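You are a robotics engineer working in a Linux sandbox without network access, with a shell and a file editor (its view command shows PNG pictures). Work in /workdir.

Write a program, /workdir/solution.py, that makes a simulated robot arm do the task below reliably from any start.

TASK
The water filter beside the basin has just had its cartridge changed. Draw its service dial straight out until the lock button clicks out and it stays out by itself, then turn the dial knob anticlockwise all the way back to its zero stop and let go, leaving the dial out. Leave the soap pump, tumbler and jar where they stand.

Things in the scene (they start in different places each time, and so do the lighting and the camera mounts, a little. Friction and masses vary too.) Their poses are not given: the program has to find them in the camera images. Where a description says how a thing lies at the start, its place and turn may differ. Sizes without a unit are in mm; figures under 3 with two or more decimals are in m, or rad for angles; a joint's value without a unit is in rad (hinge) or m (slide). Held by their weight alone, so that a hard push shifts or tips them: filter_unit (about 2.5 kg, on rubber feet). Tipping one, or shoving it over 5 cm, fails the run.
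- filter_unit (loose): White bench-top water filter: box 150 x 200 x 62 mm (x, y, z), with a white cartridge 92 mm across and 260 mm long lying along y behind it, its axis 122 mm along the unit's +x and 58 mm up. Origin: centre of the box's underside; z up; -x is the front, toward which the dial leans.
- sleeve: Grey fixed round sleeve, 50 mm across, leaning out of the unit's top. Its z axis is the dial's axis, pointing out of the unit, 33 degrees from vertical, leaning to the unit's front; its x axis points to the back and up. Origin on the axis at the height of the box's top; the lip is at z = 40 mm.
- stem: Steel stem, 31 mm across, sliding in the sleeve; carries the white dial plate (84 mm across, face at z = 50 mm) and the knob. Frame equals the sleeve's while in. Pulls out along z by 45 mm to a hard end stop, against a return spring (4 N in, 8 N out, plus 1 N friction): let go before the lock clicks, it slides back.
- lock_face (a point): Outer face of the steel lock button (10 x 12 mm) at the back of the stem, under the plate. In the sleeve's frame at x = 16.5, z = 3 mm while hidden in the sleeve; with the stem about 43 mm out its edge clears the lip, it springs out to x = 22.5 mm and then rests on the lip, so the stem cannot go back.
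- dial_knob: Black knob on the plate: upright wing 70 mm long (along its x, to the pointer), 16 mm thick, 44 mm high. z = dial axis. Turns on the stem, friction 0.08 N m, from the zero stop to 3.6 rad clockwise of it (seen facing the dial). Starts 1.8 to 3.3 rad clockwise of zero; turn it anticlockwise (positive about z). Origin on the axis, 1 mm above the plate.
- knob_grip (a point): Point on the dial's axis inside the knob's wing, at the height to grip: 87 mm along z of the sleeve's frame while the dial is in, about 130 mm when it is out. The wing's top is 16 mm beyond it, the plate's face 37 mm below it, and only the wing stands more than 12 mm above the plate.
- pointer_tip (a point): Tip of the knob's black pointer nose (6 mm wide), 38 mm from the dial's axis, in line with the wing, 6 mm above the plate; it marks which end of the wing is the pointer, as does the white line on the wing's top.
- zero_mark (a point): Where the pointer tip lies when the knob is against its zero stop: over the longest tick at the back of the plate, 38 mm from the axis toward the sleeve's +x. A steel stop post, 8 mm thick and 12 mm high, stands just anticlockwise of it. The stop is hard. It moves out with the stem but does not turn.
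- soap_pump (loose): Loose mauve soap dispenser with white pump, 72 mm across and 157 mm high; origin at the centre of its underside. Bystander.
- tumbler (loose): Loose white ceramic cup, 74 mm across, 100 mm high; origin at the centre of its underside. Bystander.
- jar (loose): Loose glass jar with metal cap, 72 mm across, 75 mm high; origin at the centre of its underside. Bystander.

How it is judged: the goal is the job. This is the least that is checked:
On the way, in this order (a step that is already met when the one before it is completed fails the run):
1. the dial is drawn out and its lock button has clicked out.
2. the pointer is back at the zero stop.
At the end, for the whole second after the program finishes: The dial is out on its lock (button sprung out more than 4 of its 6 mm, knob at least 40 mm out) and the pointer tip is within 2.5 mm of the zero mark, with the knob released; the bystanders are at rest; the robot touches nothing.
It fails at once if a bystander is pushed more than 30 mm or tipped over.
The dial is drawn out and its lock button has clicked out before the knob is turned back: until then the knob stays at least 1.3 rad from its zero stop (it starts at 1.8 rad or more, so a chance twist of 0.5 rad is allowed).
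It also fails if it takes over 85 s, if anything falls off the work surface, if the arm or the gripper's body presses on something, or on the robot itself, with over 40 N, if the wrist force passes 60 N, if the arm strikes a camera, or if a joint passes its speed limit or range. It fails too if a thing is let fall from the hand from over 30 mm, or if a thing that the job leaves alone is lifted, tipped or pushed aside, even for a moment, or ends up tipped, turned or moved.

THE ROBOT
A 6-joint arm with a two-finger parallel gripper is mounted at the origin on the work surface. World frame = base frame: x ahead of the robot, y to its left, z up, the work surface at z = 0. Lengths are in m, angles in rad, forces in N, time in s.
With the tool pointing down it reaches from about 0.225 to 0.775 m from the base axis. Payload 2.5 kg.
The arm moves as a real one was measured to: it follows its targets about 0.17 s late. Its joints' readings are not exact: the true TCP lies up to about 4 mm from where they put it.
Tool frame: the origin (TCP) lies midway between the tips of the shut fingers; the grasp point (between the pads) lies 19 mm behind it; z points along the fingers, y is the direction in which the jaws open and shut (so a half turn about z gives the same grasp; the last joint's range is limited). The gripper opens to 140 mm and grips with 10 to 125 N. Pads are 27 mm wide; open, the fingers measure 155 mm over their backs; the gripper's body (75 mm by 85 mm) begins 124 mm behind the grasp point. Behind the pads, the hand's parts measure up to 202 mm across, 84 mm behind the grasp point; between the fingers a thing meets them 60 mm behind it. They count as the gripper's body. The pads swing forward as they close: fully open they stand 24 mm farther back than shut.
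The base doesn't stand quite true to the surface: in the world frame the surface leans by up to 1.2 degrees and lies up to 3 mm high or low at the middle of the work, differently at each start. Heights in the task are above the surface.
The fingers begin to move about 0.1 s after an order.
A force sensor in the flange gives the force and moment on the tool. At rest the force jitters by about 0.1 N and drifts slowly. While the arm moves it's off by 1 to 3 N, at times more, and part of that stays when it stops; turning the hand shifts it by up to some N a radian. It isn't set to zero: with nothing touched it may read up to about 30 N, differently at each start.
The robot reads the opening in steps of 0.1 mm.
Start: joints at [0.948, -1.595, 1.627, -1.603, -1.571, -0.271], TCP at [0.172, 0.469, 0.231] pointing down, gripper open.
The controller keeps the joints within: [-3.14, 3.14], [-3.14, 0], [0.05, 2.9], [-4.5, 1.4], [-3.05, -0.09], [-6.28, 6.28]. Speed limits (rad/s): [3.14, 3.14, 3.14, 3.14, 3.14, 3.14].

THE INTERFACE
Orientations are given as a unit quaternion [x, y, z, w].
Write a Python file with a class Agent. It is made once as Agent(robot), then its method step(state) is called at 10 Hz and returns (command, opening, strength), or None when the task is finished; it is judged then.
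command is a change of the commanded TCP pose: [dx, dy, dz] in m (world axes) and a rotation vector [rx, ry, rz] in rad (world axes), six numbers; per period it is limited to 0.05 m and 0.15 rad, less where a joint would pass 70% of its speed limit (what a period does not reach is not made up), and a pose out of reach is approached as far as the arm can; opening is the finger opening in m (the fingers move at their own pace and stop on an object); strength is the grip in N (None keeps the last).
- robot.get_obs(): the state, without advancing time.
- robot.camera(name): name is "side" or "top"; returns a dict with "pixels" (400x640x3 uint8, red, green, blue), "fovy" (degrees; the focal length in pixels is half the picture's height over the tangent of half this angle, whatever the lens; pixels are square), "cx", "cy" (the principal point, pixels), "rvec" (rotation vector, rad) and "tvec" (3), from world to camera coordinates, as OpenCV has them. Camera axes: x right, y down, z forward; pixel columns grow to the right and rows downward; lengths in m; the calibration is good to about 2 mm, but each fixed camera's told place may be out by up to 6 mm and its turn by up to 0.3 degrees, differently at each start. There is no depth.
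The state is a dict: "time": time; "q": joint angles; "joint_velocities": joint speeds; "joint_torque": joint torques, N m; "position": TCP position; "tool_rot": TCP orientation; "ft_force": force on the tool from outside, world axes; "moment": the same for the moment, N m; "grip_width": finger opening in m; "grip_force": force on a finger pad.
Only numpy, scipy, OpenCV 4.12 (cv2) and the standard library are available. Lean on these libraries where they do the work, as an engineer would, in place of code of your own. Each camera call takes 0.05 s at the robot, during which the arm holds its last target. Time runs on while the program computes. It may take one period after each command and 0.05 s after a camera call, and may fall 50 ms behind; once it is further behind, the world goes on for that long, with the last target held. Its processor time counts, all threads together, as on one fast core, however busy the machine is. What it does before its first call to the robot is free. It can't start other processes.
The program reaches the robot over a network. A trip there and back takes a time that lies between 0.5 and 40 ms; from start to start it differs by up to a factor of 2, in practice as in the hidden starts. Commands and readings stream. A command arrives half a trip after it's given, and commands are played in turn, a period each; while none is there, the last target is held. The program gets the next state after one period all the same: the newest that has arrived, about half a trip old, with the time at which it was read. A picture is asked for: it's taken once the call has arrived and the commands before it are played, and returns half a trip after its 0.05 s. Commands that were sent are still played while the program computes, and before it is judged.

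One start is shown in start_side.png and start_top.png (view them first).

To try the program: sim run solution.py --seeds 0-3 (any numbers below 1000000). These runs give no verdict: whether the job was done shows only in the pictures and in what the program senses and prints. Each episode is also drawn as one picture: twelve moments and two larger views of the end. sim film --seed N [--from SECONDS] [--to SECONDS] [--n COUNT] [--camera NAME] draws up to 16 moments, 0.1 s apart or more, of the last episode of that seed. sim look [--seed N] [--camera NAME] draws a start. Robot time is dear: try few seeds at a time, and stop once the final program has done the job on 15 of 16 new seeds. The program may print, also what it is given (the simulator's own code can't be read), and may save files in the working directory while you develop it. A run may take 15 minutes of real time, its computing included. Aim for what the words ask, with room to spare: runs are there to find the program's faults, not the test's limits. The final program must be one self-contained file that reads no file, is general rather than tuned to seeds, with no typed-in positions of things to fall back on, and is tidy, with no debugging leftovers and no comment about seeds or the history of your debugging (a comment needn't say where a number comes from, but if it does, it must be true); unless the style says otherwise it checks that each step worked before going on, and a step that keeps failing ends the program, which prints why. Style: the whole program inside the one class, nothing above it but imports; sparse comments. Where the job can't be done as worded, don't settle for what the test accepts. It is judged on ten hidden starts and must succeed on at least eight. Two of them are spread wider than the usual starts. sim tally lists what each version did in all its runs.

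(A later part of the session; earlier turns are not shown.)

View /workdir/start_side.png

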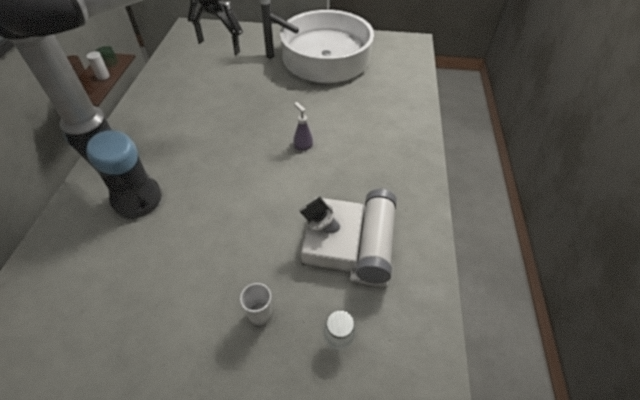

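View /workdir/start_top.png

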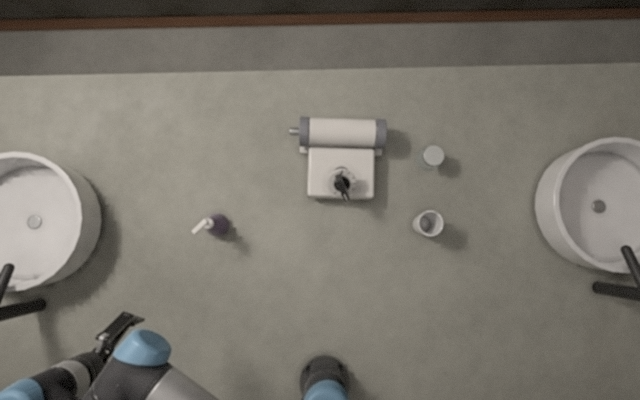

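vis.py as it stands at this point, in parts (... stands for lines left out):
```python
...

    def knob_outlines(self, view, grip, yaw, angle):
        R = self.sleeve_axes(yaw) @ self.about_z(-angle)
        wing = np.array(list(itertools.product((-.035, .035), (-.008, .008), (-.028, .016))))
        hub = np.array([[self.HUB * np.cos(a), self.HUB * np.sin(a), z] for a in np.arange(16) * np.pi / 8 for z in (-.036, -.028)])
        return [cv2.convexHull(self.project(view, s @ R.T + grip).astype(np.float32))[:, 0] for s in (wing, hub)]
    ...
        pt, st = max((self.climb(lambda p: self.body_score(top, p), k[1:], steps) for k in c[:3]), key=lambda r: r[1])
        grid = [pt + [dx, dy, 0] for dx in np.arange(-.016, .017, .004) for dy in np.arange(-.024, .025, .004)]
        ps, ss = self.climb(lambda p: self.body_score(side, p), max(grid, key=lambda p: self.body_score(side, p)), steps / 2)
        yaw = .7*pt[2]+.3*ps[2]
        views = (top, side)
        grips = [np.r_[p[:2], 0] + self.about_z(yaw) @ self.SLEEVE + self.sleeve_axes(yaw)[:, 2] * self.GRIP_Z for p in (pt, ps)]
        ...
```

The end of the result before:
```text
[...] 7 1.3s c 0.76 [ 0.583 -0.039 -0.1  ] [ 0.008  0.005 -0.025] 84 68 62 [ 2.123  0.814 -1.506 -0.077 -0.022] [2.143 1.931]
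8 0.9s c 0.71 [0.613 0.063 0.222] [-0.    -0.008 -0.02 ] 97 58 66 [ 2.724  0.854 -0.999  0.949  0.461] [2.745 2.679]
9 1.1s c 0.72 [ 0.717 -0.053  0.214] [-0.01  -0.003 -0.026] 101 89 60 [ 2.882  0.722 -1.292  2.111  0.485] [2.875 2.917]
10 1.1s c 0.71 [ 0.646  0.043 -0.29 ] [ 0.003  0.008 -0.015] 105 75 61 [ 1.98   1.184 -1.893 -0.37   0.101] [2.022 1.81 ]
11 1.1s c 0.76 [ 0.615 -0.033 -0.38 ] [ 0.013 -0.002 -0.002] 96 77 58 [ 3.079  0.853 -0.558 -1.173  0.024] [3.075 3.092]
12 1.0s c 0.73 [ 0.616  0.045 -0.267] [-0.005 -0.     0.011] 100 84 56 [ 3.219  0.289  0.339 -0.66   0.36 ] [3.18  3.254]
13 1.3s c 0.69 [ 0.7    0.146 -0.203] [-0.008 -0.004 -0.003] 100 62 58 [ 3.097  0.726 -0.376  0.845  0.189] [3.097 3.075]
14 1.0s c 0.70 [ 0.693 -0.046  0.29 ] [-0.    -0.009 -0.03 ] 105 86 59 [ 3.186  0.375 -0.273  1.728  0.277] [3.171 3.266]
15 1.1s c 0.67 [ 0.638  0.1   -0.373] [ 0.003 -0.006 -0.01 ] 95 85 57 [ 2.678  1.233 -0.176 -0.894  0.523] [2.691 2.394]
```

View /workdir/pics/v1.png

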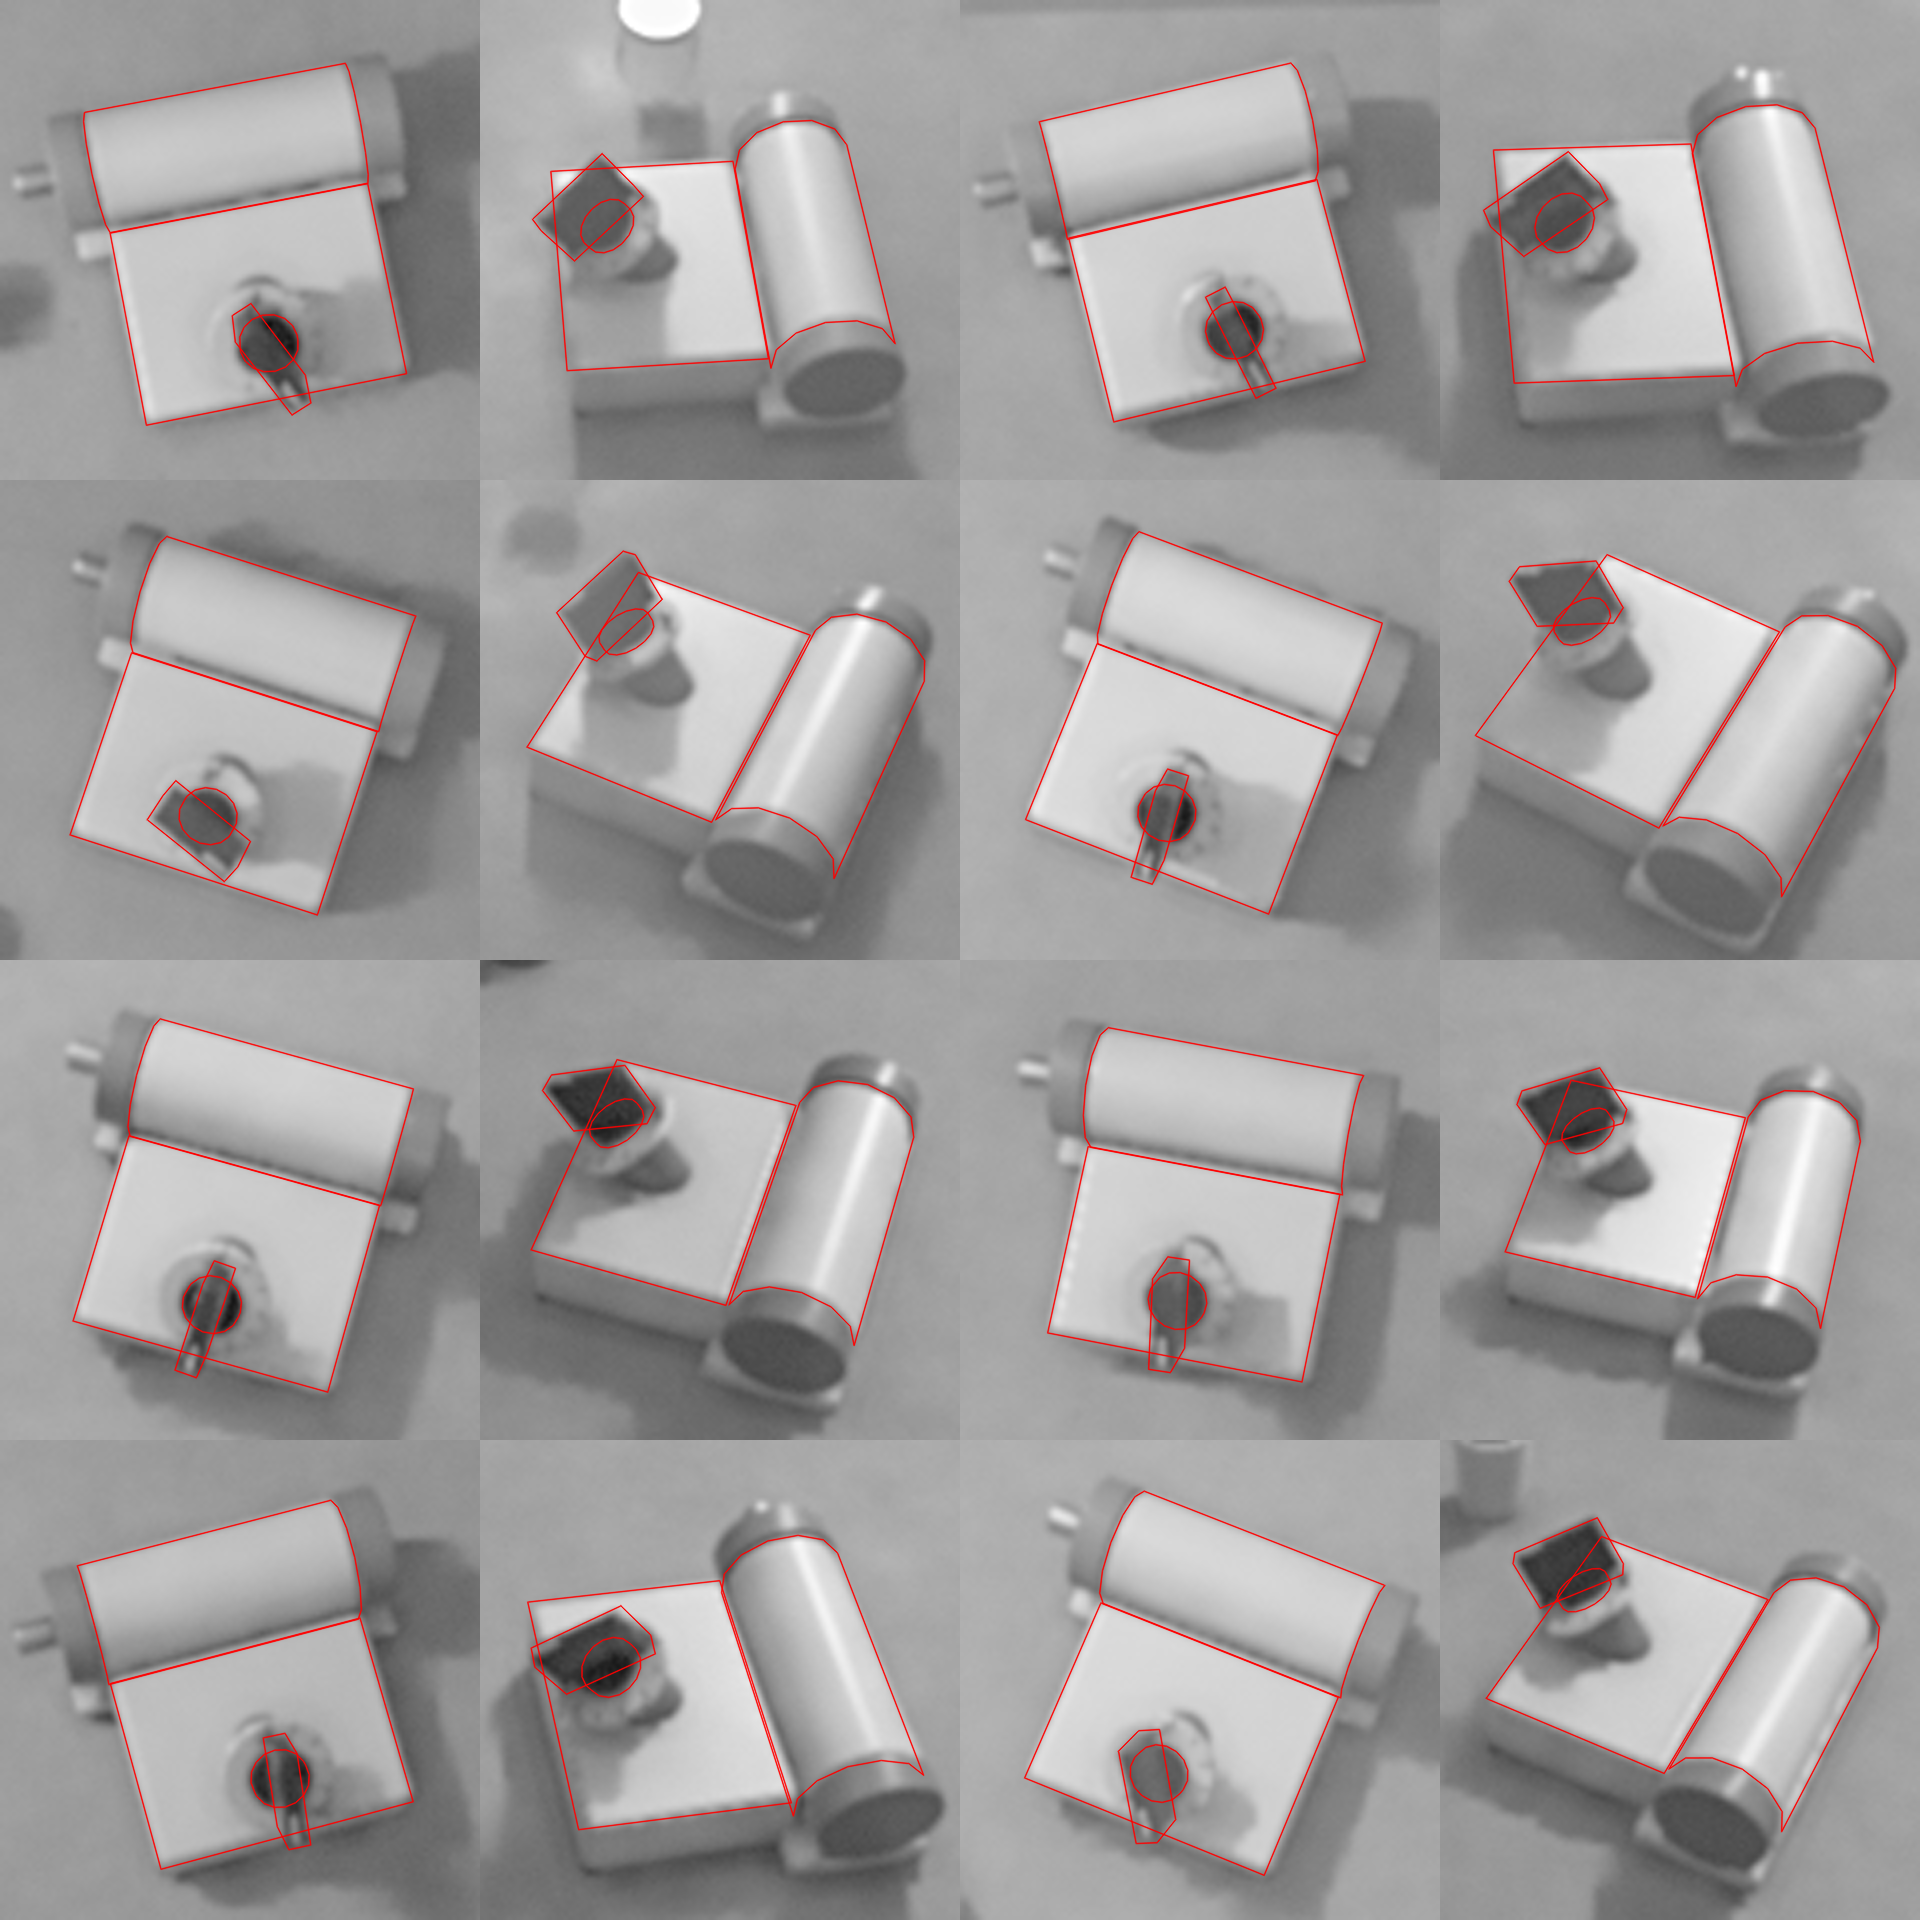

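```bash
cd /workdir; mkdir -p logs; python3 - <<'E'
s=open('vis.py').read()
s=s.replace('class V:','import pickle,time\nclass Agent:').replace("(-.035, .035), (-.008, .008), (-.028, .016)","(-.034, .034), (-.007, .007), (-.028, .015)").replace('.7*pt[2]+.3*ps[2]','pt[2]')
s=s[:s.index('        each=')]
s+='''        rows, rhs = [[0, 0, 1]], [grips[0][2]]
        for v, g, sh in zip(views, grips, k[1:].reshape(2, 2)):
            ray = np.linalg.solve(v["P"][:, :3], np.r_[self.project(v, g) + sh, 1])
            across = np.eye(3) - np.outer(ray, ray) / (ray @ ray)
            rows += list(across); rhs += list(across @ v["eye"])
        return np.linalg.lstsq(np.array(rows), np.array(rhs), rcond=None)[0], yaw, k[0]

    def __init__(self, robot):
        self.robot = robot; self.script = self.job(); self.opening = 0.14; self.strength = 10; self.log = []; self.tag = ''
    def step(self, st):
        self.st = st
        if not self.log:
            self.p = self.sp = st['position'].copy(); self.R = self.sR = Rotation.from_quat(st['tool_rot'])
        self.log.append(dict(st, tag=self.tag, p=self.p.copy(), R=self.R.as_quat(), opening=self.opening))
        try: next(self.script)
        except StopIteration:
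            pickle.dump((self.log, self.S, self.grip), open('logs/e_%d.pkl' % (time.time()*1000), 'wb')); return None
        c = np.r_[self.p - self.sp, (self.R * self.sR.inv()).as_rotvec()]
        self.sp, self.sR = self.p.copy(), self.R
        return c, self.opening, self.strength
    def move(self, p, R, T):
        p0, R0 = self.p, self.R; w = (R * R0.inv()).as_rotvec(); n = int(T * 10)
        for i in range(1, n + 1):
            s = (1 - np.cos(np.pi * i / n)) / 2
            self.p = p0 + s * (p - p0); self.R = Rotation.from_rotvec(s * w) * R0
            yield
    def wait(self, n):
        for _ in range(n): yield
    def tare(self):
        yield from self.wait(5)
        a = []
        for _ in range(3):
            yield
            a.append(np.r_[self.st['ft_force'], self.st['moment']])
        self.zero = np.mean(a, 0)
    def F(self): return self.st['ft_force'] - self.zero[:3]
    def job(self):
        top, side = (self.view([self.robot.camera(n) for _ in range(3)]) for n in ('top', 'side'))
        grip, yaw, ang = self.locate(top, side); self.grip = grip
        print(grip, yaw, ang)
        S = self.S = self.sleeve_axes(yaw); ax = S[:, 2]
        tool = lambda a: Rotation.from_matrix(S @ self.about_z(-a) @ np.diag([-1, 1, -1]))
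        self.opening = 0.05; self.tag = 'transit'
        yield from self.move(self.p + [0.02, -0.02, 0.06], self.R, 1)
        yield from self.move(grip + ax * 0.09, tool(ang), 3.5)
        yield from self.wait(8)
        self.tag = 'air'
        for a in np.linspace(ang, 0, 60): self.R = tool(a); yield
        yield from self.wait(10)
        self.tag = 'airback'
        for a in np.linspace(0, ang, 30): self.R = tool(a); yield
        self.tag = 'down'
        yield from self.move(grip + ax * 0.03, self.R, 1)
        yield from self.tare()
        for i in range(22):
            self.p = self.p - ax * 0.002; yield
            if self.F() @ ax > 6: print('bump'); return
        yield from self.tare()
        self.tag = 'close'; y = self.R.as_matrix()[:, 1]
        for i in range(70):
            f = self.F() @ y
            if abs(f) < 1.5: self.opening = max(self.opening - 0.0008, 0.005)
            self.p = self.p + y * np.clip(f * 0.0001, -0.0005, 0.0005) * (abs(f) > .5)
            yield
        self.strength = 25; self.opening = 0; self.tag = 'grip'
        yield from self.wait(8)
        self.tag = 'pull'; d = 0
        while d < 0.052:
            s = 0.0015 if d < 0.036 else 0.0003
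            d += s; self.p = self.p + ax * s; yield
            if -self.F() @ ax > 12.5: break
        self.tag = 'hold'
        yield from self.wait(6)
        self.tag = 'back'
        for i in range(25):
            self.p = self.p - ax * 0.0003; yield
            if self.F() @ ax > -2: break
        yield from self.wait(6)
        self.tag = 'turn'; a = ang
        while a > -0.15:
            a -= 0.03 if a > 0.2 else 0.008
            self.R = tool(a)
            f = self.F(); f = f - ax * (f @ ax); n = np.linalg.norm(f)
            self.p = self.p + f / n * min(max(n - 2, 0) * 0.0001, 0.0006)
            yield
            if abs((self.st['moment'] - self.zero[3:]) @ ax) > 0.4 or n > 16: break
        self.tag = 'stop'
        yield from self.wait(6)
        self.opening = 0.04; self.tag = 'open'
        yield from self.wait(12)
        yield from self.move(self.p + ax * 0.08, self.R, 1.5)
'''
open('exp.py','w').write(s)
E
cat > plot.py <<'E'
import pickle,glob,sys,numpy as np
from scipy.spatial.transform import Rotation as Ro
np.set_printoptions(precision=2,suppress=True,linewidth=200,floatmode='fixed',sign=' ')
f=sorted(glob.glob('logs/e_*.pkl'))[int(sys.argv[1])]
log,S,g=pickle.load(open(f,'rb'))[:3]
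ev=int(sys.argv[2]); tags=sys.argv[3:]
z=log[0]
for i,l in enumerate(log):
    if tags and l['tag'] not in tags or i%ev: continue
    R=S.T@Ro.from_quat(l['tool_rot']).as_matrix(); a=-np.arctan2(-R[1,0],-R[0,0]); a+=2*np.pi*(a<-1)
    print('%5.1f %-7s'%(l['time'],l['tag']),(l['position']-g)@S*1e3,'c',(l['p']-g)@S*1e3,'a%6.3f'%a,'F',(l['ft_force']-z['ft_force'])@S,'M',np.array2string((l['moment']-z['moment'])@S,precision=3),'w%.1f/%.1f g%.1f'%(l['grip_width']*1e3,l['opening']*1e3,l['grip_force']))
E
sim run exp.py --seeds 0; python3 plot.py -1 5 transit air airback down; python3 plot.py -1 2 close grip pull hold back
```

```bash
cd /workdir; python3 plot.py -1 2 turn stop open; ls pics
```

```text
seed 0: ran (52.07 s, 0.21 s of it while the program computed)
  peaks (forces smoothed over 0.04 s; joint_speed as a share of its limit): {'wrist_N': 13.06, 'joint_speed': 0.29}
  printed:
    [0.65899938 0.00101288 0.13552945] -0.3983918158185793 2.6155907638225893
seed 0 drawn, picture: /workdir/pics/film_17_0.png
1 run
  1.1 transit [-462.00  240.06  433.06] c [-449.18  237.54  441.54] a 1.532 F [-1.25  0.39 -0.38] M [ 0.004  0.020 -0.016] w50.3/50.0 g0.0
  1.6 transit [-426.46  233.24  456.51] c [-421.86  232.21  459.57] a 1.532 F [-1.05 -0.12  0.16] M [-0.010  0.009  0.018] w50.1/50.0 g0.0
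  2.1 transit [-411.57  226.63  450.54] c [-400.97  220.71  441.27] a 1.557 F [-0.83  0.57  0.07] M [ 0.008  0.081  0.009] w50.1/50.0 g0.0
  2.6 transit [-364.57  201.09  409.48] c [-342.44  188.49  390.00] a 1.675 F [ 0.41  0.58  0.49] M [-0.036  0.173  0.036] w50.1/50.0 g0.0
  3.1 transit [-287.18  158.93  341.66] c [-257.86  141.94  315.90] a 1.873 F [ 2.13  0.77 -0.18] M [-0.109  0.348  0.114] w50.1/50.0 g0.0
  3.6 transit [-194.76  108.28  260.60] c [-163.99   90.27  233.67] a 2.114 F [ 3.22 -1.34 -1.74] M [-0.180  0.616  0.165] w50.1/50.0 g0.0
  4.1 transit [-105.51   58.87  182.44] c [-79.42  43.71 159.57] a 2.346 F [ 4.43 -0.66  0.17] M [-0.118  0.870  0.167] w50.1/50.0 g0.0
  4.6 transit [-37.17  20.75 122.56] c [-20.89  11.50 108.30] a 2.521 F [ 4.14  0.01 -1.62] M [-0.093  1.033  0.167] w50.1/50.0 g0.0
  5.1 transit [-3.25  1.75 92.73] c [ 0.00 -0.00 90.00] a 2.608 F [ 5.08 -1.93 -1.27] M [-0.043  1.078  0.149] w50.1/50.0 g0.0
  5.6 transit [-0.01  0.01 90.00] c [ 0.00 -0.00 90.00] a 2.616 F [ 4.92 -1.91 -0.38] M [-0.057  1.141  0.151] w50.1/50.0 g0.0
  6.1 air     [-0.00  0.00 90.00] c [ 0.00 -0.00 90.00] a 2.613 F [ 4.78 -1.74 -0.40] M [-0.051  1.144  0.159] w50.1/50.0 g0.0
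  6.6 air     [-0.00  0.00 90.00] c [ 0.00 -0.00 90.00] a 2.423 F [ 3.34 -1.90 -0.57] M [-0.024  1.144  0.133] w50.1/50.0 g0.0
  7.1 air     [-0.00  0.00 90.00] c [ 0.00 -0.00 90.00] a 2.201 F [ 2.75 -0.38 -0.28] M [ 0.008  1.171  0.131] w50.1/50.0 g0.0
  7.6 air     [-0.00  0.00 90.00] c [ 0.00 -0.00 90.00] a 1.980 F [ 2.16  0.87 -0.65] M [ 0.079  1.184  0.124] w50.1/50.0 g0.0
  8.1 air     [-0.00  0.00 90.00] c [ 0.00 -0.00 90.00] a 1.758 F [ 0.78  0.90 -0.95] M [ 0.077  1.210  0.112] w50.1/50.0 g0.0
  8.6 air     [-0.00  0.00 90.00] c [ 0.00 -0.00 90.00] a 1.536 F [-0.39  0.56 -0.22] M [ 0.093  1.248  0.118] w50.1/50.0 g0.0
  9.1 air     [-0.00  0.00 90.00] c [ 0.00 -0.00 90.00] a 1.315 F [-2.43 -0.89 -0.13] M [ 0.068  1.308  0.112] w50.1/50.0 g0.0
  9.6 air     [-0.00  0.00 90.00] c [ 0.00 -0.00 90.00] a 1.093 F [-2.57 -0.66 -0.71] M [ 0.090  1.320  0.105] w50.1/50.0 g0.0
 10.1 air     [-0.00  0.00 90.00] c [ 0.00 -0.00 90.00] a 0.871 F [-3.44 -0.35 -0.31] M [ 0.087  1.358  0.091] w50.1/50.0 g0.0
 10.6 air     [-0.00  0.00 90.00] c [ 0.00 -0.00 90.00] a 0.650 F [-4.25 -2.43 -0.08] M [ 0.060  1.386  0.085] w50.1/50.0 g0.0
 11.1 air     [-0.00  0.00 90.00] c [ 0.00 -0.00 90.00] a 0.428 F [-4.22 -3.85 -0.74] M [ 0.032  1.409  0.086] w50.1/50.0 g0.0
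 11.6 air     [-0.00  0.00 90.00] c [ 0.00 -0.00 90.00] a 0.206 F [-4.88 -4.94 -0.08] M [ 0.023  1.435  0.066] w50.1/50.0 g0.0
 12.1 air     [-0.00  0.00 90.00] c [ 0.00 -0.00 90.00] a 0.011 F [-4.78 -5.65 -1.04] M [-0.028  1.445  0.078] w50.1/50.0 g0.0
 12.6 air     [-0.00  0.00 90.00] c [ 0.00 -0.00 90.00] a 0.000 F [-4.98 -5.93 -0.57] M [-0.015  1.452  0.081] w50.1/50.0 g0.0
 13.1 airback [-0.00  0.00 90.00] c [ 0.00 -0.00 90.00] a 0.006 F [-4.65 -5.71 -0.69] M [-0.004  1.451  0.086] w50.1/50.0 g0.0
 13.6 airback [-0.00  0.00 90.00] c [ 0.00 -0.00 90.00] a 0.392 F [-4.95 -4.18 -0.59] M [ 0.021  1.411  0.072] w50.1/50.0 g0.0
 14.1 airback [-0.00  0.00 90.00] c [ 0.00 -0.00 90.00] a 0.843 F [-4.16 -0.81  0.14] M [ 0.067  1.385  0.088] w50.1/50.0 g0.0
 14.6 airback [-0.00  0.00 90.00] c [ 0.00 -0.00 90.00] a 1.294 F [-1.90 -0.73 -0.68] M [ 0.082  1.290  0.109] w50.1/50.0 g0.0
 15.1 airback [-0.00  0.00 90.00] c [ 0.00 -0.00 90.00] a 1.745 F [ 0.42  0.40  0.14] M [ 0.059  1.225  0.143] w50.1/50.0 g0.0
 15.6 airback [-0.00  0.00 90.00] c [ 0.00 -0.00 90.00] a 2.196 F [ 3.46 -1.22 -0.79] M [ 0.017  1.149  0.146] w50.1/50.0 g0.0
 16.1 down    [  0.08   0.04  89.03] c [  0.00   0.00  84.27] a 2.593 F [ 5.12 -1.53 -0.53] M [-0.025  1.131  0.153] w50.1/50.0 g0.0
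 16.6 down    [  0.09   0.04  56.75] c [  0.00   0.00  42.37] a 2.616 F [ 4.77 -2.08 -0.47] M [-0.037  1.110  0.159] w50.1/50.0 g0.0
 17.1 down    [-0.08 -0.03 30.56] c [  0.00   0.00  30.00] a 2.616 F [ 5.55 -1.69 -0.08] M [-0.043  1.112  0.147] w50.1/50.0 g0.0
 17.6 down    [-0.00 -0.00 30.00] c [  0.00   0.00  30.00] a 2.616 F [ 5.18 -2.39 -0.19] M [-0.043  1.113  0.152] w50.1/50.0 g0.0
 18.1 down    [  0.02   0.00  25.28] c [  0.00   0.00  22.00] a 2.616 F [ 5.47 -1.52 -0.41] M [-0.020  1.095  0.137] w50.1/50.0 g0.0
 18.6 down    [ 0.01 -0.00 15.31] c [  0.00   0.00  12.00] a 2.616 F [ 5.04 -2.17  0.55] M [-0.041  1.101  0.139] w50.1/50.0 g0.0
 19.1 down    [ 0.01 -0.00  5.31] c [ 0.00  0.00  2.00] a 2.616 F [ 5.50 -2.27 -0.45] M [-0.055  1.105  0.129] w50.1/50.0 g0.0
 19.6 down    [ 0.00  0.00 -4.69] c [ 0.00  0.00 -8.00] a 2.616 F [ 5.79 -1.14 -0.39] M [-0.032  1.095  0.135] w50.1/50.0 g0.0
 20.1 down    [ -0.05  -0.02 -13.56] c [  0.00   0.00 -14.00] a 2.616 F [ 5.41 -1.42 -0.29] M [-0.018  1.128  0.134] w50.1/50.0 g0.0
 20.6 down    [  0.00   0.01 -14.00] c [  0.00   0.00 -14.00] a 2.616 F [ 5.19 -1.43 -0.09] M [-0.030  1.128  0.142] w50.1/50.0 g0.0
 20.8 close   [  0.00   0.00 -14.00] c [  0.00   0.00 -14.00] a 2.616 F [ 5.53 -1.27 -0.39] M [-0.026  1.106  0.152] w50.1/49.2 g0.0
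 21.0 close   [ -0.00  -0.00 -14.00] c [  0.00   0.00 -14.00] a 2.616 F [ 5.31 -1.30 -0.13] M [-0.008  1.108  0.150] w48.4/47.6 g0.0
 21.2 close   [ -0.00  -0.00 -14.00] c [  0.00   0.00 -14.00] a 2.616 F [ 5.03 -1.56 -0.33] M [-0.023  1.121  0.150] w46.8/46.0 g0.0
 21.4 close   [ -0.01  -0.00 -14.01] c [  0.00   0.00 -14.00] a 2.616 F [ 5.17 -1.29 -0.15] M [-0.016  1.119  0.163] w45.2/44.4 g0.0
 21.6 close   [  0.00   0.00 -14.00] c [  0.00   0.00 -14.00] a 2.616 F [ 5.24 -1.32  0.05] M [-0.033  1.111  0.153] w43.6/42.8 g0.0
 21.8 close   [  0.00   0.00 -14.00] c [  0.00   0.00 -14.00] a 2.616 F [ 4.98 -1.33  0.11] M [-0.025  1.108  0.154] w42.0/41.2 g0.0
 22.0 close   [ -0.00  -0.00 -14.00] c [  0.00   0.00 -14.00] a 2.616 F [ 5.25 -0.94 -0.28] M [-0.029  1.110  0.143] w40.4/39.6 g0.0
 22.2 close   [ -0.00   0.00 -14.00] c [  0.00   0.00 -14.00] a 2.616 F [ 4.98 -1.24  0.02] M [-0.017  1.112  0.146] w38.8/38.0 g0.0
 22.4 close   [ -0.00   0.00 -14.00] c [  0.00   0.00 -14.00] a 2.616 F [ 5.07 -1.13  0.26] M [-0.021  1.099  0.143] w37.2/36.4 g0.0
 22.6 close   [ -0.01  -0.00 -14.01] c [  0.00   0.00 -14.00] a 2.616 F [ 5.27 -1.51 -0.22] M [-0.025  1.121  0.147] w35.6/34.8 g0.0
 22.8 close   [  0.00   0.01 -14.00] c [  0.00   0.00 -14.00] a 2.616 F [ 4.71 -1.29  0.32] M [-0.019  1.115  0.158] w34.0/33.2 g0.0
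 23.0 close   [  0.00   0.00 -14.00] c [  0.00   0.00 -14.00] a 2.616 F [ 4.58 -1.11  0.16] M [-0.024  1.116  0.157] w32.5/31.6 g0.0
 23.2 close   [ -0.00  -0.00 -14.00] c [  0.00   0.00 -14.00] a 2.616 F [ 4.98 -1.35  0.25] M [-0.018  1.111  0.140] w30.8/30.0 g0.0
 23.4 close   [ -0.01  -0.00 -14.01] c [  0.00   0.00 -14.00] a 2.616 F [ 5.31 -1.30 -0.05] M [-0.033  1.107  0.157] w29.2/28.4 g0.0
 23.6 close   [  0.01   0.00 -13.99] c [  0.00   0.00 -14.00] a 2.616 F [ 5.25 -1.37 -0.05] M [-0.032  1.135  0.144] w27.6/26.8 g0.0
 23.8 close   [ -0.01   0.00 -14.01] c [  0.00   0.00 -14.00] a 2.616 F [ 5.27 -1.29 -0.36] M [-0.024  1.130  0.138] w26.0/25.2 g0.0
 24.0 close   [ -0.00  -0.00 -14.00] c [  0.00   0.00 -14.00] a 2.616 F [ 5.33 -0.84 -0.24] M [-0.026  1.116  0.145] w24.4/23.6 g0.0
 24.2 close   [ -0.00   0.00 -14.00] c [  0.00   0.00 -14.00] a 2.616 F [ 5.25 -1.42  0.17] M [-0.044  1.122  0.142] w22.8/22.0 g0.0
 24.4 close   [ -0.06   0.12 -14.00] c [  0.00   0.00 -14.00] a 2.616 F [ 4.51 -0.82  0.06] M [ 0.203  1.250  0.158] w21.2/20.4 g0.4
 24.6 close   [ -0.33   0.60 -13.98] c [ -0.12   0.20 -14.00] a 2.615 F [ 2.87  1.25  1.63] M [ 0.944  1.747  0.185] w19.7/19.6 g1.7
 24.8 close   [ -0.40   0.74 -13.97] c [ -0.46   0.79 -14.00] a 2.615 F [ 3.05  0.25  1.59] M [ 0.596  1.553  0.166] w19.7/19.6 g1.1
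 25.0 close   [ -0.53   0.95 -13.98] c [ -0.64   1.10 -14.00] a 2.615 F [ 4.06 -1.46  0.51] M [ 0.065  1.186  0.152] w19.6/18.8 g0.2
 25.2 close   [ -0.80   1.43 -13.97] c [ -0.67   1.16 -14.00] a 2.615 F [ 3.80 -0.13  1.15] M [ 0.601  1.578  0.180] w18.0/17.2 g1.1
 25.4 close   [ -0.97   1.72 -13.96] c [ -0.93   1.60 -14.00] a 2.615 F [ 3.02  0.65  1.01] M [ 0.770  1.687  0.188] w17.3/17.2 g1.4
 25.6 close   [ -1.08   1.90 -13.97] c [ -1.16   2.00 -14.00] a 2.615 F [ 3.69 -0.92  0.55] M [ 0.227  1.380  0.175] w17.3/17.2 g0.5
 25.8 close   [ -1.23   2.17 -13.96] c [ -1.22   2.09 -14.00] a 2.615 F [ 4.51 -1.31  1.13] M [ 0.186  1.341  0.184] w16.5/15.6 g2.6
 26.0 close   [ -1.25   2.24 -13.93] c [ -1.22   2.09 -14.00] a 2.615 F [ 4.18 -2.33  2.01] M [ 0.174  1.483  0.217] w15.9/14.0 g9.7
 26.2 close   [ -1.25   2.23 -13.93] c [ -1.19   2.05 -14.00] a 2.615 F [ 4.22 -2.25  1.72] M [ 0.170  1.479  0.262] w15.9/12.4 g9.7
 26.4 close   [ -1.23   2.18 -13.94] c [ -1.19   2.05 -14.00] a 2.615 F [ 4.52 -2.08  1.88] M [ 0.163  1.490  0.244] w15.9/10.8 g9.7
 26.6 close   [ -1.23   2.18 -13.94] c [ -1.19   2.05 -14.00] a 2.615 F [ 4.10 -1.38  1.77] M [ 0.152  1.455  0.226] w15.9/9.2 g9.7
 26.8 close   [ -1.23   2.17 -13.94] c [ -1.19   2.05 -14.00] a 2.615 F [ 4.40 -2.34  1.55] M [ 0.159  1.462  0.218] w15.9/7.6 g9.7
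 27.0 close   [ -1.23   2.17 -13.94] c [ -1.19   2.05 -14.00] a 2.615 F [ 4.53 -2.19  2.09] M [ 0.153  1.460  0.234] w15.9/6.0 g9.7
 27.2 close   [ -1.23   2.18 -13.94] c [ -1.19   2.05 -14.00] a 2.615 F [ 4.35 -2.25  1.67] M [ 0.157  1.461  0.233] w15.9/5.0 g9.7
 27.4 close   [ -1.23   2.17 -13.94] c [ -1.19   2.05 -14.00] a 2.615 F [ 4.30 -2.22  1.80] M [ 0.174  1.456  0.216] w15.9/5.0 g9.7
 27.6 close   [ -1.23   2.18 -13.94] c [ -1.19   2.05 -14.00] a 2.615 F [ 4.51 -2.46  1.51] M [ 0.166  1.459  0.224] w15.9/5.0 g9.7
 27.8 grip    [ -1.21   2.19 -13.88] c [ -1.16   1.99 -14.00] a 2.615 F [ 3.60 -2.45  3.67] M [ 0.227  1.828  0.235] w15.0/0.0 g32.2
 28.0 grip    [ -1.21   2.19 -13.88] c [ -1.16   1.99 -14.00] a 2.615 F [ 3.41 -2.86  3.44] M [ 0.221  1.824  0.239] w15.0/0.0 g32.2
 28.2 grip    [ -1.21   2.18 -13.88] c [ -1.16   1.99 -14.00] a 2.615 F [ 3.66 -2.67  3.73] M [ 0.234  1.826  0.217] w15.0/0.0 g32.1
 28.4 grip    [ -1.21   2.19 -13.89] c [ -1.16   1.99 -14.00] a 2.615 F [ 3.92 -2.41  3.75] M [ 0.247  1.825  0.230] w15.0/0.0 g32.1
 28.6 pull    [ -1.24   2.20 -13.81] c [ -1.16   1.99 -12.50] a 2.615 F [ 4.50 -2.57  0.55] M [ 0.343  1.493  0.233] w15.0/0.0 g31.9
 28.8 pull    [ -1.40   2.16 -12.16] c [-1.16  1.99 -9.50] a 2.616 F [ 7.64  0.03 -7.85] M [ 0.887  0.469  0.234] w15.0/0.0 g31.0
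 29.0 pull    [-1.40  2.12 -9.28] c [-1.16  1.99 -6.50] a 2.616 F [ 7.56 -0.48 -8.56] M [ 0.819  0.452  0.238] w15.0/0.0 g31.0
 29.2 pull    [-1.40  2.09 -6.31] c [-1.16  1.99 -3.50] a 2.616 F [ 8.62 -1.42 -9.25] M [ 0.749  0.419  0.219] w15.0/0.0 g30.9
 29.4 pull    [-1.40  2.05 -3.32] c [-1.16  1.99 -0.50] a 2.616 F [ 7.99 -1.29 -9.44] M [ 0.689  0.390  0.234] w15.0/0.0 g30.9
 29.6 pull    [-1.40  2.02 -0.34] c [-1.16  1.99  2.50] a 2.616 F [ 7.10 -1.07 -9.74] M [ 0.637  0.388  0.252] w15.0/0.0 g30.9
 29.8 pull    [-1.40  1.99  2.65] c [-1.16  1.99  5.50] a 2.616 F [ 7.87 -0.61 -9.68] M [ 0.588  0.317  0.231] w15.0/0.0 g30.9
 30.0 pull    [-1.40  1.95  5.64] c [-1.16  1.99  8.50] a 2.616 F [  7.84  -0.92 -10.02] M [ 0.516  0.291  0.246] w15.0/0.0 g30.8
 30.2 pull    [-1.40  1.91  8.62] c [-1.16  1.99 11.50] a 2.616 F [  8.52  -1.35 -10.30] M [ 0.444  0.228  0.230] w15.0/0.0 g30.8
 30.4 pull    [-1.39  1.88 11.61] c [-1.16  1.99 14.50] a 2.616 F [  8.32  -2.00 -11.21] M [ 0.403  0.196  0.240] w15.0/0.0 g30.8
 30.6 pull    [-1.40  1.84 14.59] c [-1.16  1.99 17.50] a 2.616 F [  8.52  -2.54 -10.79] M [ 0.338  0.153  0.243] w15.0/0.0 g30.8
 30.8 pull    [-1.39  1.80 17.58] c [-1.16  1.99 20.50] a 2.616 F [  8.56  -2.10 -10.34] M [ 0.279  0.138  0.221] w15.0/0.0 g30.7
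 31.0 pull    [-1.39  1.77 20.49] c [-1.16  1.99 22.30] a 2.616 F [  8.69  -3.11 -10.37] M [ 0.190  0.142  0.242] w15.0/0.0 g30.7
 31.2 pull    [-1.39  1.76 21.86] c [-1.16  1.99 22.90] a 2.616 F [  8.67  -2.32 -11.21] M [ 0.193  0.106  0.226] w15.0/0.0 g30.7
 31.4 pull    [-1.36  1.75 22.55] c [-1.16  1.99 23.50] a 2.616 F [  9.25  -2.52 -11.45] M [ 0.196  0.003  0.233] w15.0/0.0 g30.7
 31.6 pull    [-1.35  1.75 23.15] c [-1.16  1.99 24.10] a 2.616 F [  9.10  -2.58 -11.38] M [ 0.196  0.023  0.232] w15.0/0.0 g30.7
 31.8 pull    [-1.35  1.74 23.75] c [-1.16  1.99 24.70] a 2.616 F [  8.76  -2.53 -11.26] M [ 0.175  0.004  0.226] w15.0/0.0 g30.7
 32.0 pull    [-1.36  1.73 24.34] c [-1.16  1.99 25.30] a 2.616 F [  9.12  -2.60 -11.80] M [ 0.162 -0.005  0.224] w15.0/0.0 g30.7
 32.2 pull    [-1.35  1.72 24.95] c [-1.16  1.99 25.90] a 2.616 F [  9.39  -2.48 -11.16] M [ 0.140 -0.021  0.222] w15.0/0.0 g30.7
 32.4 pull    [-1.35  1.72 25.54] c [-1.16  1.99 26.50] a 2.616 F [  9.40  -2.46 -11.69] M [ 0.136 -0.031  0.249] w15.0/0.0 g30.7
 32.6 pull    [-1.35  1.71 26.14] c [-1.16  1.99 27.10] a 2.616 F [  9.10  -2.63 -11.82] M [ 0.116 -0.030  0.237] w15.0/0.0 g30.7
 32.8 pull    [-1.36  1.70 26.73] c [-1.16  1.99 27.70] a 2.616 F [  9.37  -3.07 -11.15] M [ 0.102 -0.040  0.232] w15.0/0.0 g30.7
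 33.0 pull    [-1.36  1.69 27.33] c [-1.16  1.99 28.30] a 2.616 F [  8.88  -3.13 -11.90] M [ 0.112 -0.023  0.244] w15.0/0.0 g30.7
 33.2 pull    [-1.35  1.69 27.93] c [-1.16  1.99 28.90] a 2.616 F [  9.14  -2.51 -11.47] M [ 0.112 -0.051  0.232] w15.0/0.0 g30.7
 33.4 pull    [-1.35  1.69 28.52] c [-1.16  1.99 29.50] a 2.616 F [  9.49  -2.87 -11.65] M [ 0.091 -0.059  0.239] w15.0/0.0 g30.7
 33.6 pull    [-1.31  1.70 29.20] c [-1.16  1.99 30.10] a 2.616 F [ 8.29 -3.40 -9.32] M [-0.081  0.349  0.230] w15.0/0.0 g30.9
 33.8 pull    [-1.34  1.67 29.74] c [-1.16  1.99 30.70] a 2.616 F [  8.69  -2.72 -11.29] M [ 0.050 -0.011  0.220] w15.0/0.0 g30.7
 34.0 pull    [-1.34  1.66 30.33] c [-1.16  1.99 31.30] a 2.616 F [  9.21  -3.30 -11.33] M [ 0.039 -0.016  0.232] w15.0/0.0 g30.7
 34.2 pull    [-1.35  1.66 30.93] c [-1.16  1.99 31.90] a 2.616 F [  9.23  -3.37 -11.07] M [ 0.005 -0.028  0.232] w15.0/0.0 g30.7
 34.4 pull    [-1.49  1.72 31.48] c [-1.16  1.99 32.50] a 2.616 F [  8.46  -2.21 -12.09] M [ 0.211  0.315  0.175] w15.0/0.0 g30.6
 34.6 hold    [-1.89  1.82 31.87] c [-1.16  1.99 32.80] a 2.616 F [  6.33  -1.75 -13.17] M [ 0.417  0.739  0.111] w15.0/0.0 g30.4
 34.8 hold    [-2.02  1.84 31.99] c [-1.16  1.99 32.80] a 2.616 F [  6.85  -1.47 -13.22] M [ 0.455  0.817  0.091] w15.0/0.0 g30.4
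 35.0 hold    [-2.04  1.85 32.00] c [-1.16  1.99 32.80] a 2.616 F [  6.96  -1.90 -13.36] M [ 0.473  0.822  0.082] w15.0/0.0 g30.4
 35.2 back    [-2.04  1.84 31.98] c [-1.16  1.99 32.50] a 2.616 F [  6.78  -1.94 -12.69] M [ 0.442  0.903  0.093] w15.0/0.0 g30.5
 35.4 back    [-1.96  1.81 31.71] c [-1.16  1.99 31.90] a 2.616 F [ 5.32 -2.64 -9.07] M [ 0.170  1.324  0.087] w15.0/0.0 g30.8
 35.6 back    [-1.97  1.82 31.14] c [-1.16  1.99 31.30] a 2.616 F [ 5.32 -3.25 -8.97] M [ 0.146  1.315  0.081] w15.0/0.0 g30.8
 35.8 back    [-1.96  1.82 30.55] c [-1.16  1.99 30.70] a 2.616 F [ 5.36 -2.60 -9.05] M [ 0.155  1.330  0.094] w15.0/0.0 g30.8
 36.0 back    [-1.97  1.83 29.95] c [-1.16  1.99 30.10] a 2.616 F [ 4.93 -2.74 -8.54] M [ 0.166  1.343  0.097] w15.0/0.0 g30.8
 36.2 back    [-1.89  1.88 29.59] c [-1.16  1.99 29.50] a 2.615 F [ 1.96 -3.94  0.70] M [-0.239  2.465  0.082] w15.0/0.0 g31.7
 36.4 back    [-1.83  1.92 29.41] c [-1.16  1.99 29.50] a 2.615 F [-0.13 -4.32  5.59] M [-0.519  3.203  0.079] w15.0/0.0 g32.3
 36.6 back    [-1.82  1.93 29.39] c [-1.16  1.99 29.50] a 2.615 F [-0.25 -4.59  5.89] M [-0.550  3.299  0.088] w15.0/0.0 g32.3
 36.8 back    [-1.82  1.93 29.39] c [-1.16  1.99 29.50] a 2.615 F [ 0.03 -4.55  6.36] M [-0.566  3.298  0.068] w15.0/0.0 g32.3
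```

```text
 37.0 turn    [-1.91  1.87 29.41] c [-1.84  1.55 29.50] a 2.598 F [ 1.46 -2.96  4.03] M [-0.175  2.709  0.053] w15.0/0.0 g32.2
 37.2 turn    [-2.08  1.77 29.48] c [-2.04  1.47 29.50] a 2.544 F [ 4.24 -0.96  0.82] M [ 0.545  1.613  0.041] w15.0/0.0 g31.9
 37.4 turn    [-2.12  1.75 29.51] c [-2.04  1.47 29.50] a 2.485 F [ 5.23 -0.45 -0.95] M [ 0.697  1.302  0.060] w15.0/0.0 g31.8
 37.6 turn    [-2.12  1.76 29.51] c [-2.04  1.47 29.50] a 2.425 F [ 4.50  0.11 -1.16] M [ 0.777  1.238  0.051] w15.0/0.0 g31.8
 37.8 turn    [-2.11  1.79 29.51] c [-2.04  1.47 29.50] a 2.365 F [ 4.52 -0.28 -0.63] M [ 0.836  1.191  0.055] w15.0/0.0 g31.9
 38.0 turn    [-2.11  1.80 29.52] c [-2.04  1.47 29.50] a 2.305 F [ 4.19  0.82 -1.53] M [ 0.912  1.183  0.068] w15.0/0.0 g31.9
 38.2 turn    [-2.12  1.87 29.53] c [-2.14  1.62 29.50] a 2.245 F [ 3.70  0.36 -1.61] M [ 0.926  1.158  0.068] w15.0/0.0 g32.0
 38.4 turn    [-2.16  1.96 29.54] c [-2.19  1.70 29.50] a 2.185 F [ 4.18  0.96 -1.15] M [ 0.949  1.047  0.035] w15.0/0.0 g32.0
 38.6 turn    [-2.17  2.01 29.54] c [-2.23  1.79 29.50] a 2.125 F [ 3.52  0.77 -1.61] M [ 0.851  0.983  0.057] w15.0/0.0 g32.1
 38.8 turn    [-2.19  2.06 29.55] c [-2.36  1.94 29.50] a 2.065 F [ 4.23  0.46 -1.92] M [ 0.777  0.885  0.039] w15.0/0.0 g32.2
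 39.0 turn    [-2.23  2.10 29.55] c [-2.39  1.97 29.50] a 2.005 F [ 3.62  1.37 -1.54] M [ 0.661  0.854  0.031] w15.0/0.0 g32.3
 39.2 turn    [-2.27  2.14 29.56] c [-2.51  2.14 29.50] a 1.945 F [ 2.57  0.45 -1.25] M [ 0.516  0.828  0.033] w15.0/0.0 g32.4
 39.4 turn    [-2.33  2.19 29.56] c [-2.64  2.22 29.50] a 1.886 F [ 2.73  0.29 -1.53] M [ 0.356  0.643  0.032] w15.0/0.0 g32.5
 39.6 turn    [-2.38  2.21 29.57] c [-2.71  2.27 29.50] a 1.826 F [ 3.35 -0.20 -2.53] M [ 0.280  0.498  0.042] w15.0/0.0 g32.6
 39.8 turn    [-2.40  2.22 29.58] c [-2.76  2.29 29.50] a 1.766 F [ 3.24 -1.28 -1.46] M [ 0.209  0.501  0.029] w15.0/0.0 g32.7
 40.0 turn    [-2.42  2.23 29.58] c [-2.81  2.31 29.50] a 1.706 F [ 2.18 -0.41 -2.25] M [ 0.209  0.438  0.039] w15.0/0.0 g32.8
 40.2 turn    [-2.46  2.24 29.59] c [-3.01  2.37 29.50] a 1.646 F [ 2.60 -0.95 -2.81] M [ 0.178  0.268  0.050] w15.0/0.0 g32.8
 40.4 turn    [-2.54  2.23 29.61] c [-3.06  2.38 29.50] a 1.586 F [ 3.41 -0.72 -3.23] M [ 0.120  0.066  0.026] w15.0/0.0 g32.8
 40.6 turn    [-2.56  2.24 29.61] c [-3.08  2.39 29.50] a 1.526 F [ 3.39 -0.69 -3.23] M [ 0.138  0.046  0.010] w15.0/0.0 g32.8
 40.8 turn    [-2.58  2.24 29.61] c [-3.08  2.39 29.50] a 1.466 F [ 2.60 -0.91 -3.13] M [ 0.130  0.050  0.027] w15.0/0.0 g32.8
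 41.0 turn    [-2.60  2.26 29.62] c [-3.22  2.41 29.50] a 1.406 F [ 2.70 -1.63 -3.04] M [ 0.128  0.008  0.026] w15.0/0.0 g32.8
 41.2 turn    [-2.65  2.26 29.63] c [-3.34  2.41 29.50] a 1.346 F [ 3.59 -1.62 -4.28] M [ 0.174 -0.204  0.025] w15.0/0.0 g32.7
 41.4 turn    [-2.69  2.27 29.64] c [-3.34  2.41 29.50] a 1.286 F [ 2.46 -1.25 -4.77] M [ 0.239 -0.297  0.018] w15.0/0.0 g32.7
 41.6 turn    [-2.72  2.28 29.65] c [-3.44  2.41 29.50] a 1.226 F [ 2.47 -1.16 -3.77] M [ 0.291 -0.345  0.026] w15.0/0.0 g32.7
 41.8 turn    [-2.79  2.28 29.65] c [-3.58  2.43 29.50] a 1.166 F [ 2.38 -1.23 -4.16] M [ 0.225 -0.371  0.030] w15.0/0.0 g32.7
 42.0 turn    [-2.85  2.28 29.66] c [-3.70  2.41 29.50] a 1.106 F [ 3.54 -2.40 -5.04] M [ 0.313 -0.615  0.024] w15.0/0.0 g32.6
 42.2 turn    [-2.89  2.29 29.67] c [-3.70  2.41 29.50] a 1.046 F [ 3.19 -1.95 -6.24] M [ 0.372 -0.702  0.016] w15.0/0.0 g32.5
 42.4 turn    [-2.91  2.29 29.68] c [-3.70  2.41 29.50] a 0.986 F [ 3.03 -2.85 -5.72] M [ 0.391 -0.689  0.019] w15.0/0.0 g32.5
 42.6 turn    [-2.94  2.29 29.68] c [-3.80  2.35 29.50] a 0.926 F [ 2.44 -2.30 -4.99] M [ 0.457 -0.659  0.018] w15.0/0.0 g32.5
 42.8 turn    [-3.00  2.24 29.68] c [-3.88  2.32 29.50] a 0.866 F [ 3.10 -2.35 -6.25] M [ 0.511 -0.811  0.013] w15.0/0.0 g32.4
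 43.0 turn    [-3.03  2.23 29.68] c [-3.89  2.31 29.50] a 0.806 F [ 2.85 -2.66 -6.42] M [ 0.534 -0.844  0.022] w15.0/0.0 g32.4
 43.2 turn    [-3.07  2.22 29.68] c [-3.98  2.26 29.50] a 0.746 F [ 2.85 -2.49 -6.54] M [ 0.574 -0.892  0.011] w15.0/0.0 g32.3
 43.4 turn    [-3.12  2.17 29.69] c [-4.04  2.23 29.50] a 0.686 F [ 2.07 -2.48 -5.28] M [ 0.501 -0.723  0.000] w15.0/0.0 g32.3
 43.6 turn    [-3.17  2.14 29.71] c [-4.26  2.11 29.50] a 0.626 F [ 3.02 -2.73 -6.69] M [ 0.609 -1.034  0.021] w15.0/0.0 g32.0
 43.8 turn    [-3.23  2.10 29.74] c [-4.32  2.06 29.50] a 0.566 F [ 3.56 -2.84 -6.73] M [ 0.794 -1.303 -0.001] w15.0/0.0 g31.8
 44.0 turn    [-3.26  2.08 29.74] c [-4.34  2.04 29.50] a 0.506 F [ 4.49 -3.33 -8.00] M [ 0.882 -1.427  0.004] w15.0/0.0 g31.7
 44.2 turn    [-3.27  2.06 29.75] c [-4.36  1.97 29.50] a 0.446 F [ 3.65 -3.33 -8.03] M [ 0.895 -1.415  0.014] w15.0/0.0 g31.6
 44.4 turn    [-3.29  2.03 29.75] c [-4.39  1.91 29.50] a 0.386 F [ 3.09 -3.89 -8.24] M [ 1.016 -1.489  0.018] w15.0/0.0 g31.5
 44.6 turn    [-3.32  1.94 29.78] c [-4.49  1.79 29.50] a 0.326 F [ 4.01 -3.62 -7.35] M [ 1.003 -1.475  0.005] w15.0/0.0 g31.4
 44.8 turn    [-3.35  1.90 29.78] c [-4.51  1.75 29.50] a 0.266 F [ 3.86 -3.88 -8.65] M [ 1.141 -1.632 -0.005] w15.0/0.0 g31.3
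 45.0 turn    [-3.36  1.87 29.79] c [-4.56  1.62 29.50] a 0.208 F [ 4.79 -3.45 -9.43] M [ 1.267 -1.724  0.014] w15.0/0.0 g31.2
 45.2 turn    [-3.37  1.84 29.81] c [-4.57  1.53 29.50] a 0.177 F [ 4.92 -3.92 -9.40] M [ 1.373 -1.790  0.022] w15.0/0.0 g31.1
 45.4 turn    [-3.38  1.80 29.81] c [-4.57  1.47 29.50] a 0.160 F [ 4.92 -3.21 -9.13] M [ 1.548 -1.823  0.032] w15.0/0.0 g31.1
 45.6 turn    [-3.38  1.79 29.82] c [-4.57  1.47 29.50] a 0.144 F [ 4.94 -3.61 -9.40] M [ 1.585 -1.848  0.016] w15.0/0.0 g31.1
 45.8 turn    [-3.38  1.78 29.81] c [-4.57  1.45 29.50] a 0.128 F [ 4.66 -2.90 -8.95] M [ 1.624 -1.846  0.012] w15.0/0.0 g31.0
 46.0 turn    [-3.38  1.78 29.81] c [-4.57  1.45 29.50] a 0.112 F [  5.00  -2.55 -10.07] M [ 1.649 -1.855 -0.004] w15.0/0.0 g31.0
 46.2 turn    [-3.38  1.78 29.82] c [-4.57  1.45 29.50] a 0.096 F [ 4.78 -2.96 -9.59] M [ 1.627 -1.855  0.014] w15.0/0.0 g31.0
 46.4 turn    [-3.38  1.78 29.82] c [-4.57  1.45 29.50] a 0.080 F [ 4.65 -3.16 -9.38] M [ 1.630 -1.856  0.012] w15.0/0.0 g31.0
 46.6 turn    [-3.38  1.78 29.82] c [-4.57  1.45 29.50] a 0.064 F [ 5.35 -3.67 -9.73] M [ 1.611 -1.875  0.017] w15.0/0.0 g31.0
 46.8 turn    [-3.38  1.77 29.82] c [-4.57  1.42 29.50] a 0.048 F [ 4.98 -3.46 -9.11] M [ 1.630 -1.873  0.023] w15.0/0.0 g31.0
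 47.0 turn    [-3.38  1.76 29.82] c [-4.57  1.41 29.50] a 0.032 F [ 5.16 -3.41 -9.19] M [ 1.666 -1.880  0.019] w15.0/0.0 g31.0
 47.2 turn    [-3.38  1.76 29.82] c [-4.57  1.41 29.50] a 0.016 F [ 5.46 -3.02 -9.19] M [ 1.685 -1.892  0.010] w15.0/0.0 g31.0
 47.4 turn    [-3.38  1.76 29.82] c [-4.57  1.41 29.50] a-0.000 F [ 5.02 -3.34 -9.08] M [ 1.678 -1.862  0.011] w15.0/0.0 g31.0
 47.6 stop    [-3.41  1.72 29.80] c [-4.57  1.41 29.50] a-0.015 F [ 4.48 -3.62 -9.07] M [ 1.579 -1.628 -0.514] w15.0/0.0 g32.0
 47.8 stop    [-3.42  1.70 29.80] c [-4.57  1.41 29.50] a-0.020 F [ 4.72 -3.74 -8.52] M [ 1.533 -1.551 -0.650] w15.0/0.0 g32.9
 48.0 stop    [-3.41  1.69 29.80] c [-4.57  1.41 29.50] a-0.021 F [ 4.84 -3.67 -8.42] M [ 1.536 -1.555 -0.655] w15.0/0.0 g33.0
 48.2 open    [-3.41  1.69 29.80] c [-4.57  1.41 29.50] a-0.021 F [ 4.62 -4.08 -8.30] M [ 1.528 -1.559 -0.660] w15.0/40.0 g33.0
 48.4 open    [-4.57  1.40 29.49] c [-4.57  1.41 29.50] a-0.022 F [-3.89 -6.49 -0.17] M [-0.034  1.406  0.084] w40.0/40.0 g0.0
 48.6 open    [-4.57  1.41 29.50] c [-4.57  1.41 29.50] a-0.022 F [-4.09 -6.33 -0.67] M [-0.038  1.435  0.096] w40.0/40.0 g0.0
 48.8 open    [-4.57  1.41 29.50] c [-4.57  1.41 29.50] a-0.022 F [-3.88 -6.45 -0.55] M [-0.021  1.437  0.074] w40.0/40.0 g0.0
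 49.0 open    [-4.57  1.41 29.50] c [-4.57  1.41 29.50] a-0.022 F [-3.99 -6.66 -0.15] M [-0.031  1.434  0.092] w40.0/40.0 g0.0
 49.2 open    [-4.57  1.41 29.50] c [-4.57  1.41 29.50] a-0.022 F [-4.37 -6.42 -0.50] M [-0.037  1.435  0.082] w40.0/40.0 g0.0
 49.4 open    [-4.59  1.42 29.55] c [-4.57  1.41 30.37] a-0.022 F [-4.13 -6.20 -0.32] M [-0.036  1.404  0.075] w40.0/40.0 g0.0
 49.6 open    [-4.64  1.39 31.78] c [-4.57  1.41 37.14] a-0.022 F [-4.18 -6.32 -1.10] M [-0.030  1.441  0.065] w40.0/40.0 g0.0
 49.8 open    [-4.63  1.39 39.57] c [-4.57  1.41 49.50] a-0.022 F [-4.08 -6.60 -0.81] M [-0.036  1.434  0.079] w40.0/40.0 g0.0
 50.0 open    [-4.57  1.41 52.45] c [-4.57  1.41 65.32] a-0.022 F [-4.82 -5.86 -1.27] M [-0.025  1.444  0.081] w40.0/40.0 g0.0
 50.2 open    [-4.51  1.44 68.28] c [-4.57  1.41 81.86] a-0.022 F [-4.93 -6.03 -1.23] M [-0.031  1.449  0.088] w40.0/40.0 g0.0
 50.4 open    [-4.48  1.45 84.31] c [-4.57  1.41 96.27] a-0.022 F [-4.08 -6.29 -1.44] M [-0.014  1.428  0.089] w40.0/40.0 g0.0
 50.6 open    [-4.47  1.45 97.78] c [ -4.57   1.41 106.04] a-0.022 F [-4.81 -5.89 -1.67] M [-0.016  1.434  0.079] w40.0/40.0 g0.0
 50.8 open    [ -4.47   1.44 106.36] c [ -4.57   1.41 109.50] a-0.022 F [-4.61 -6.20 -1.18] M [-0.032  1.456  0.076] w40.0/40.0 g0.0
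film_17_0.png
look_1.png
v.png
v0.png
v1.png
v2.png
```

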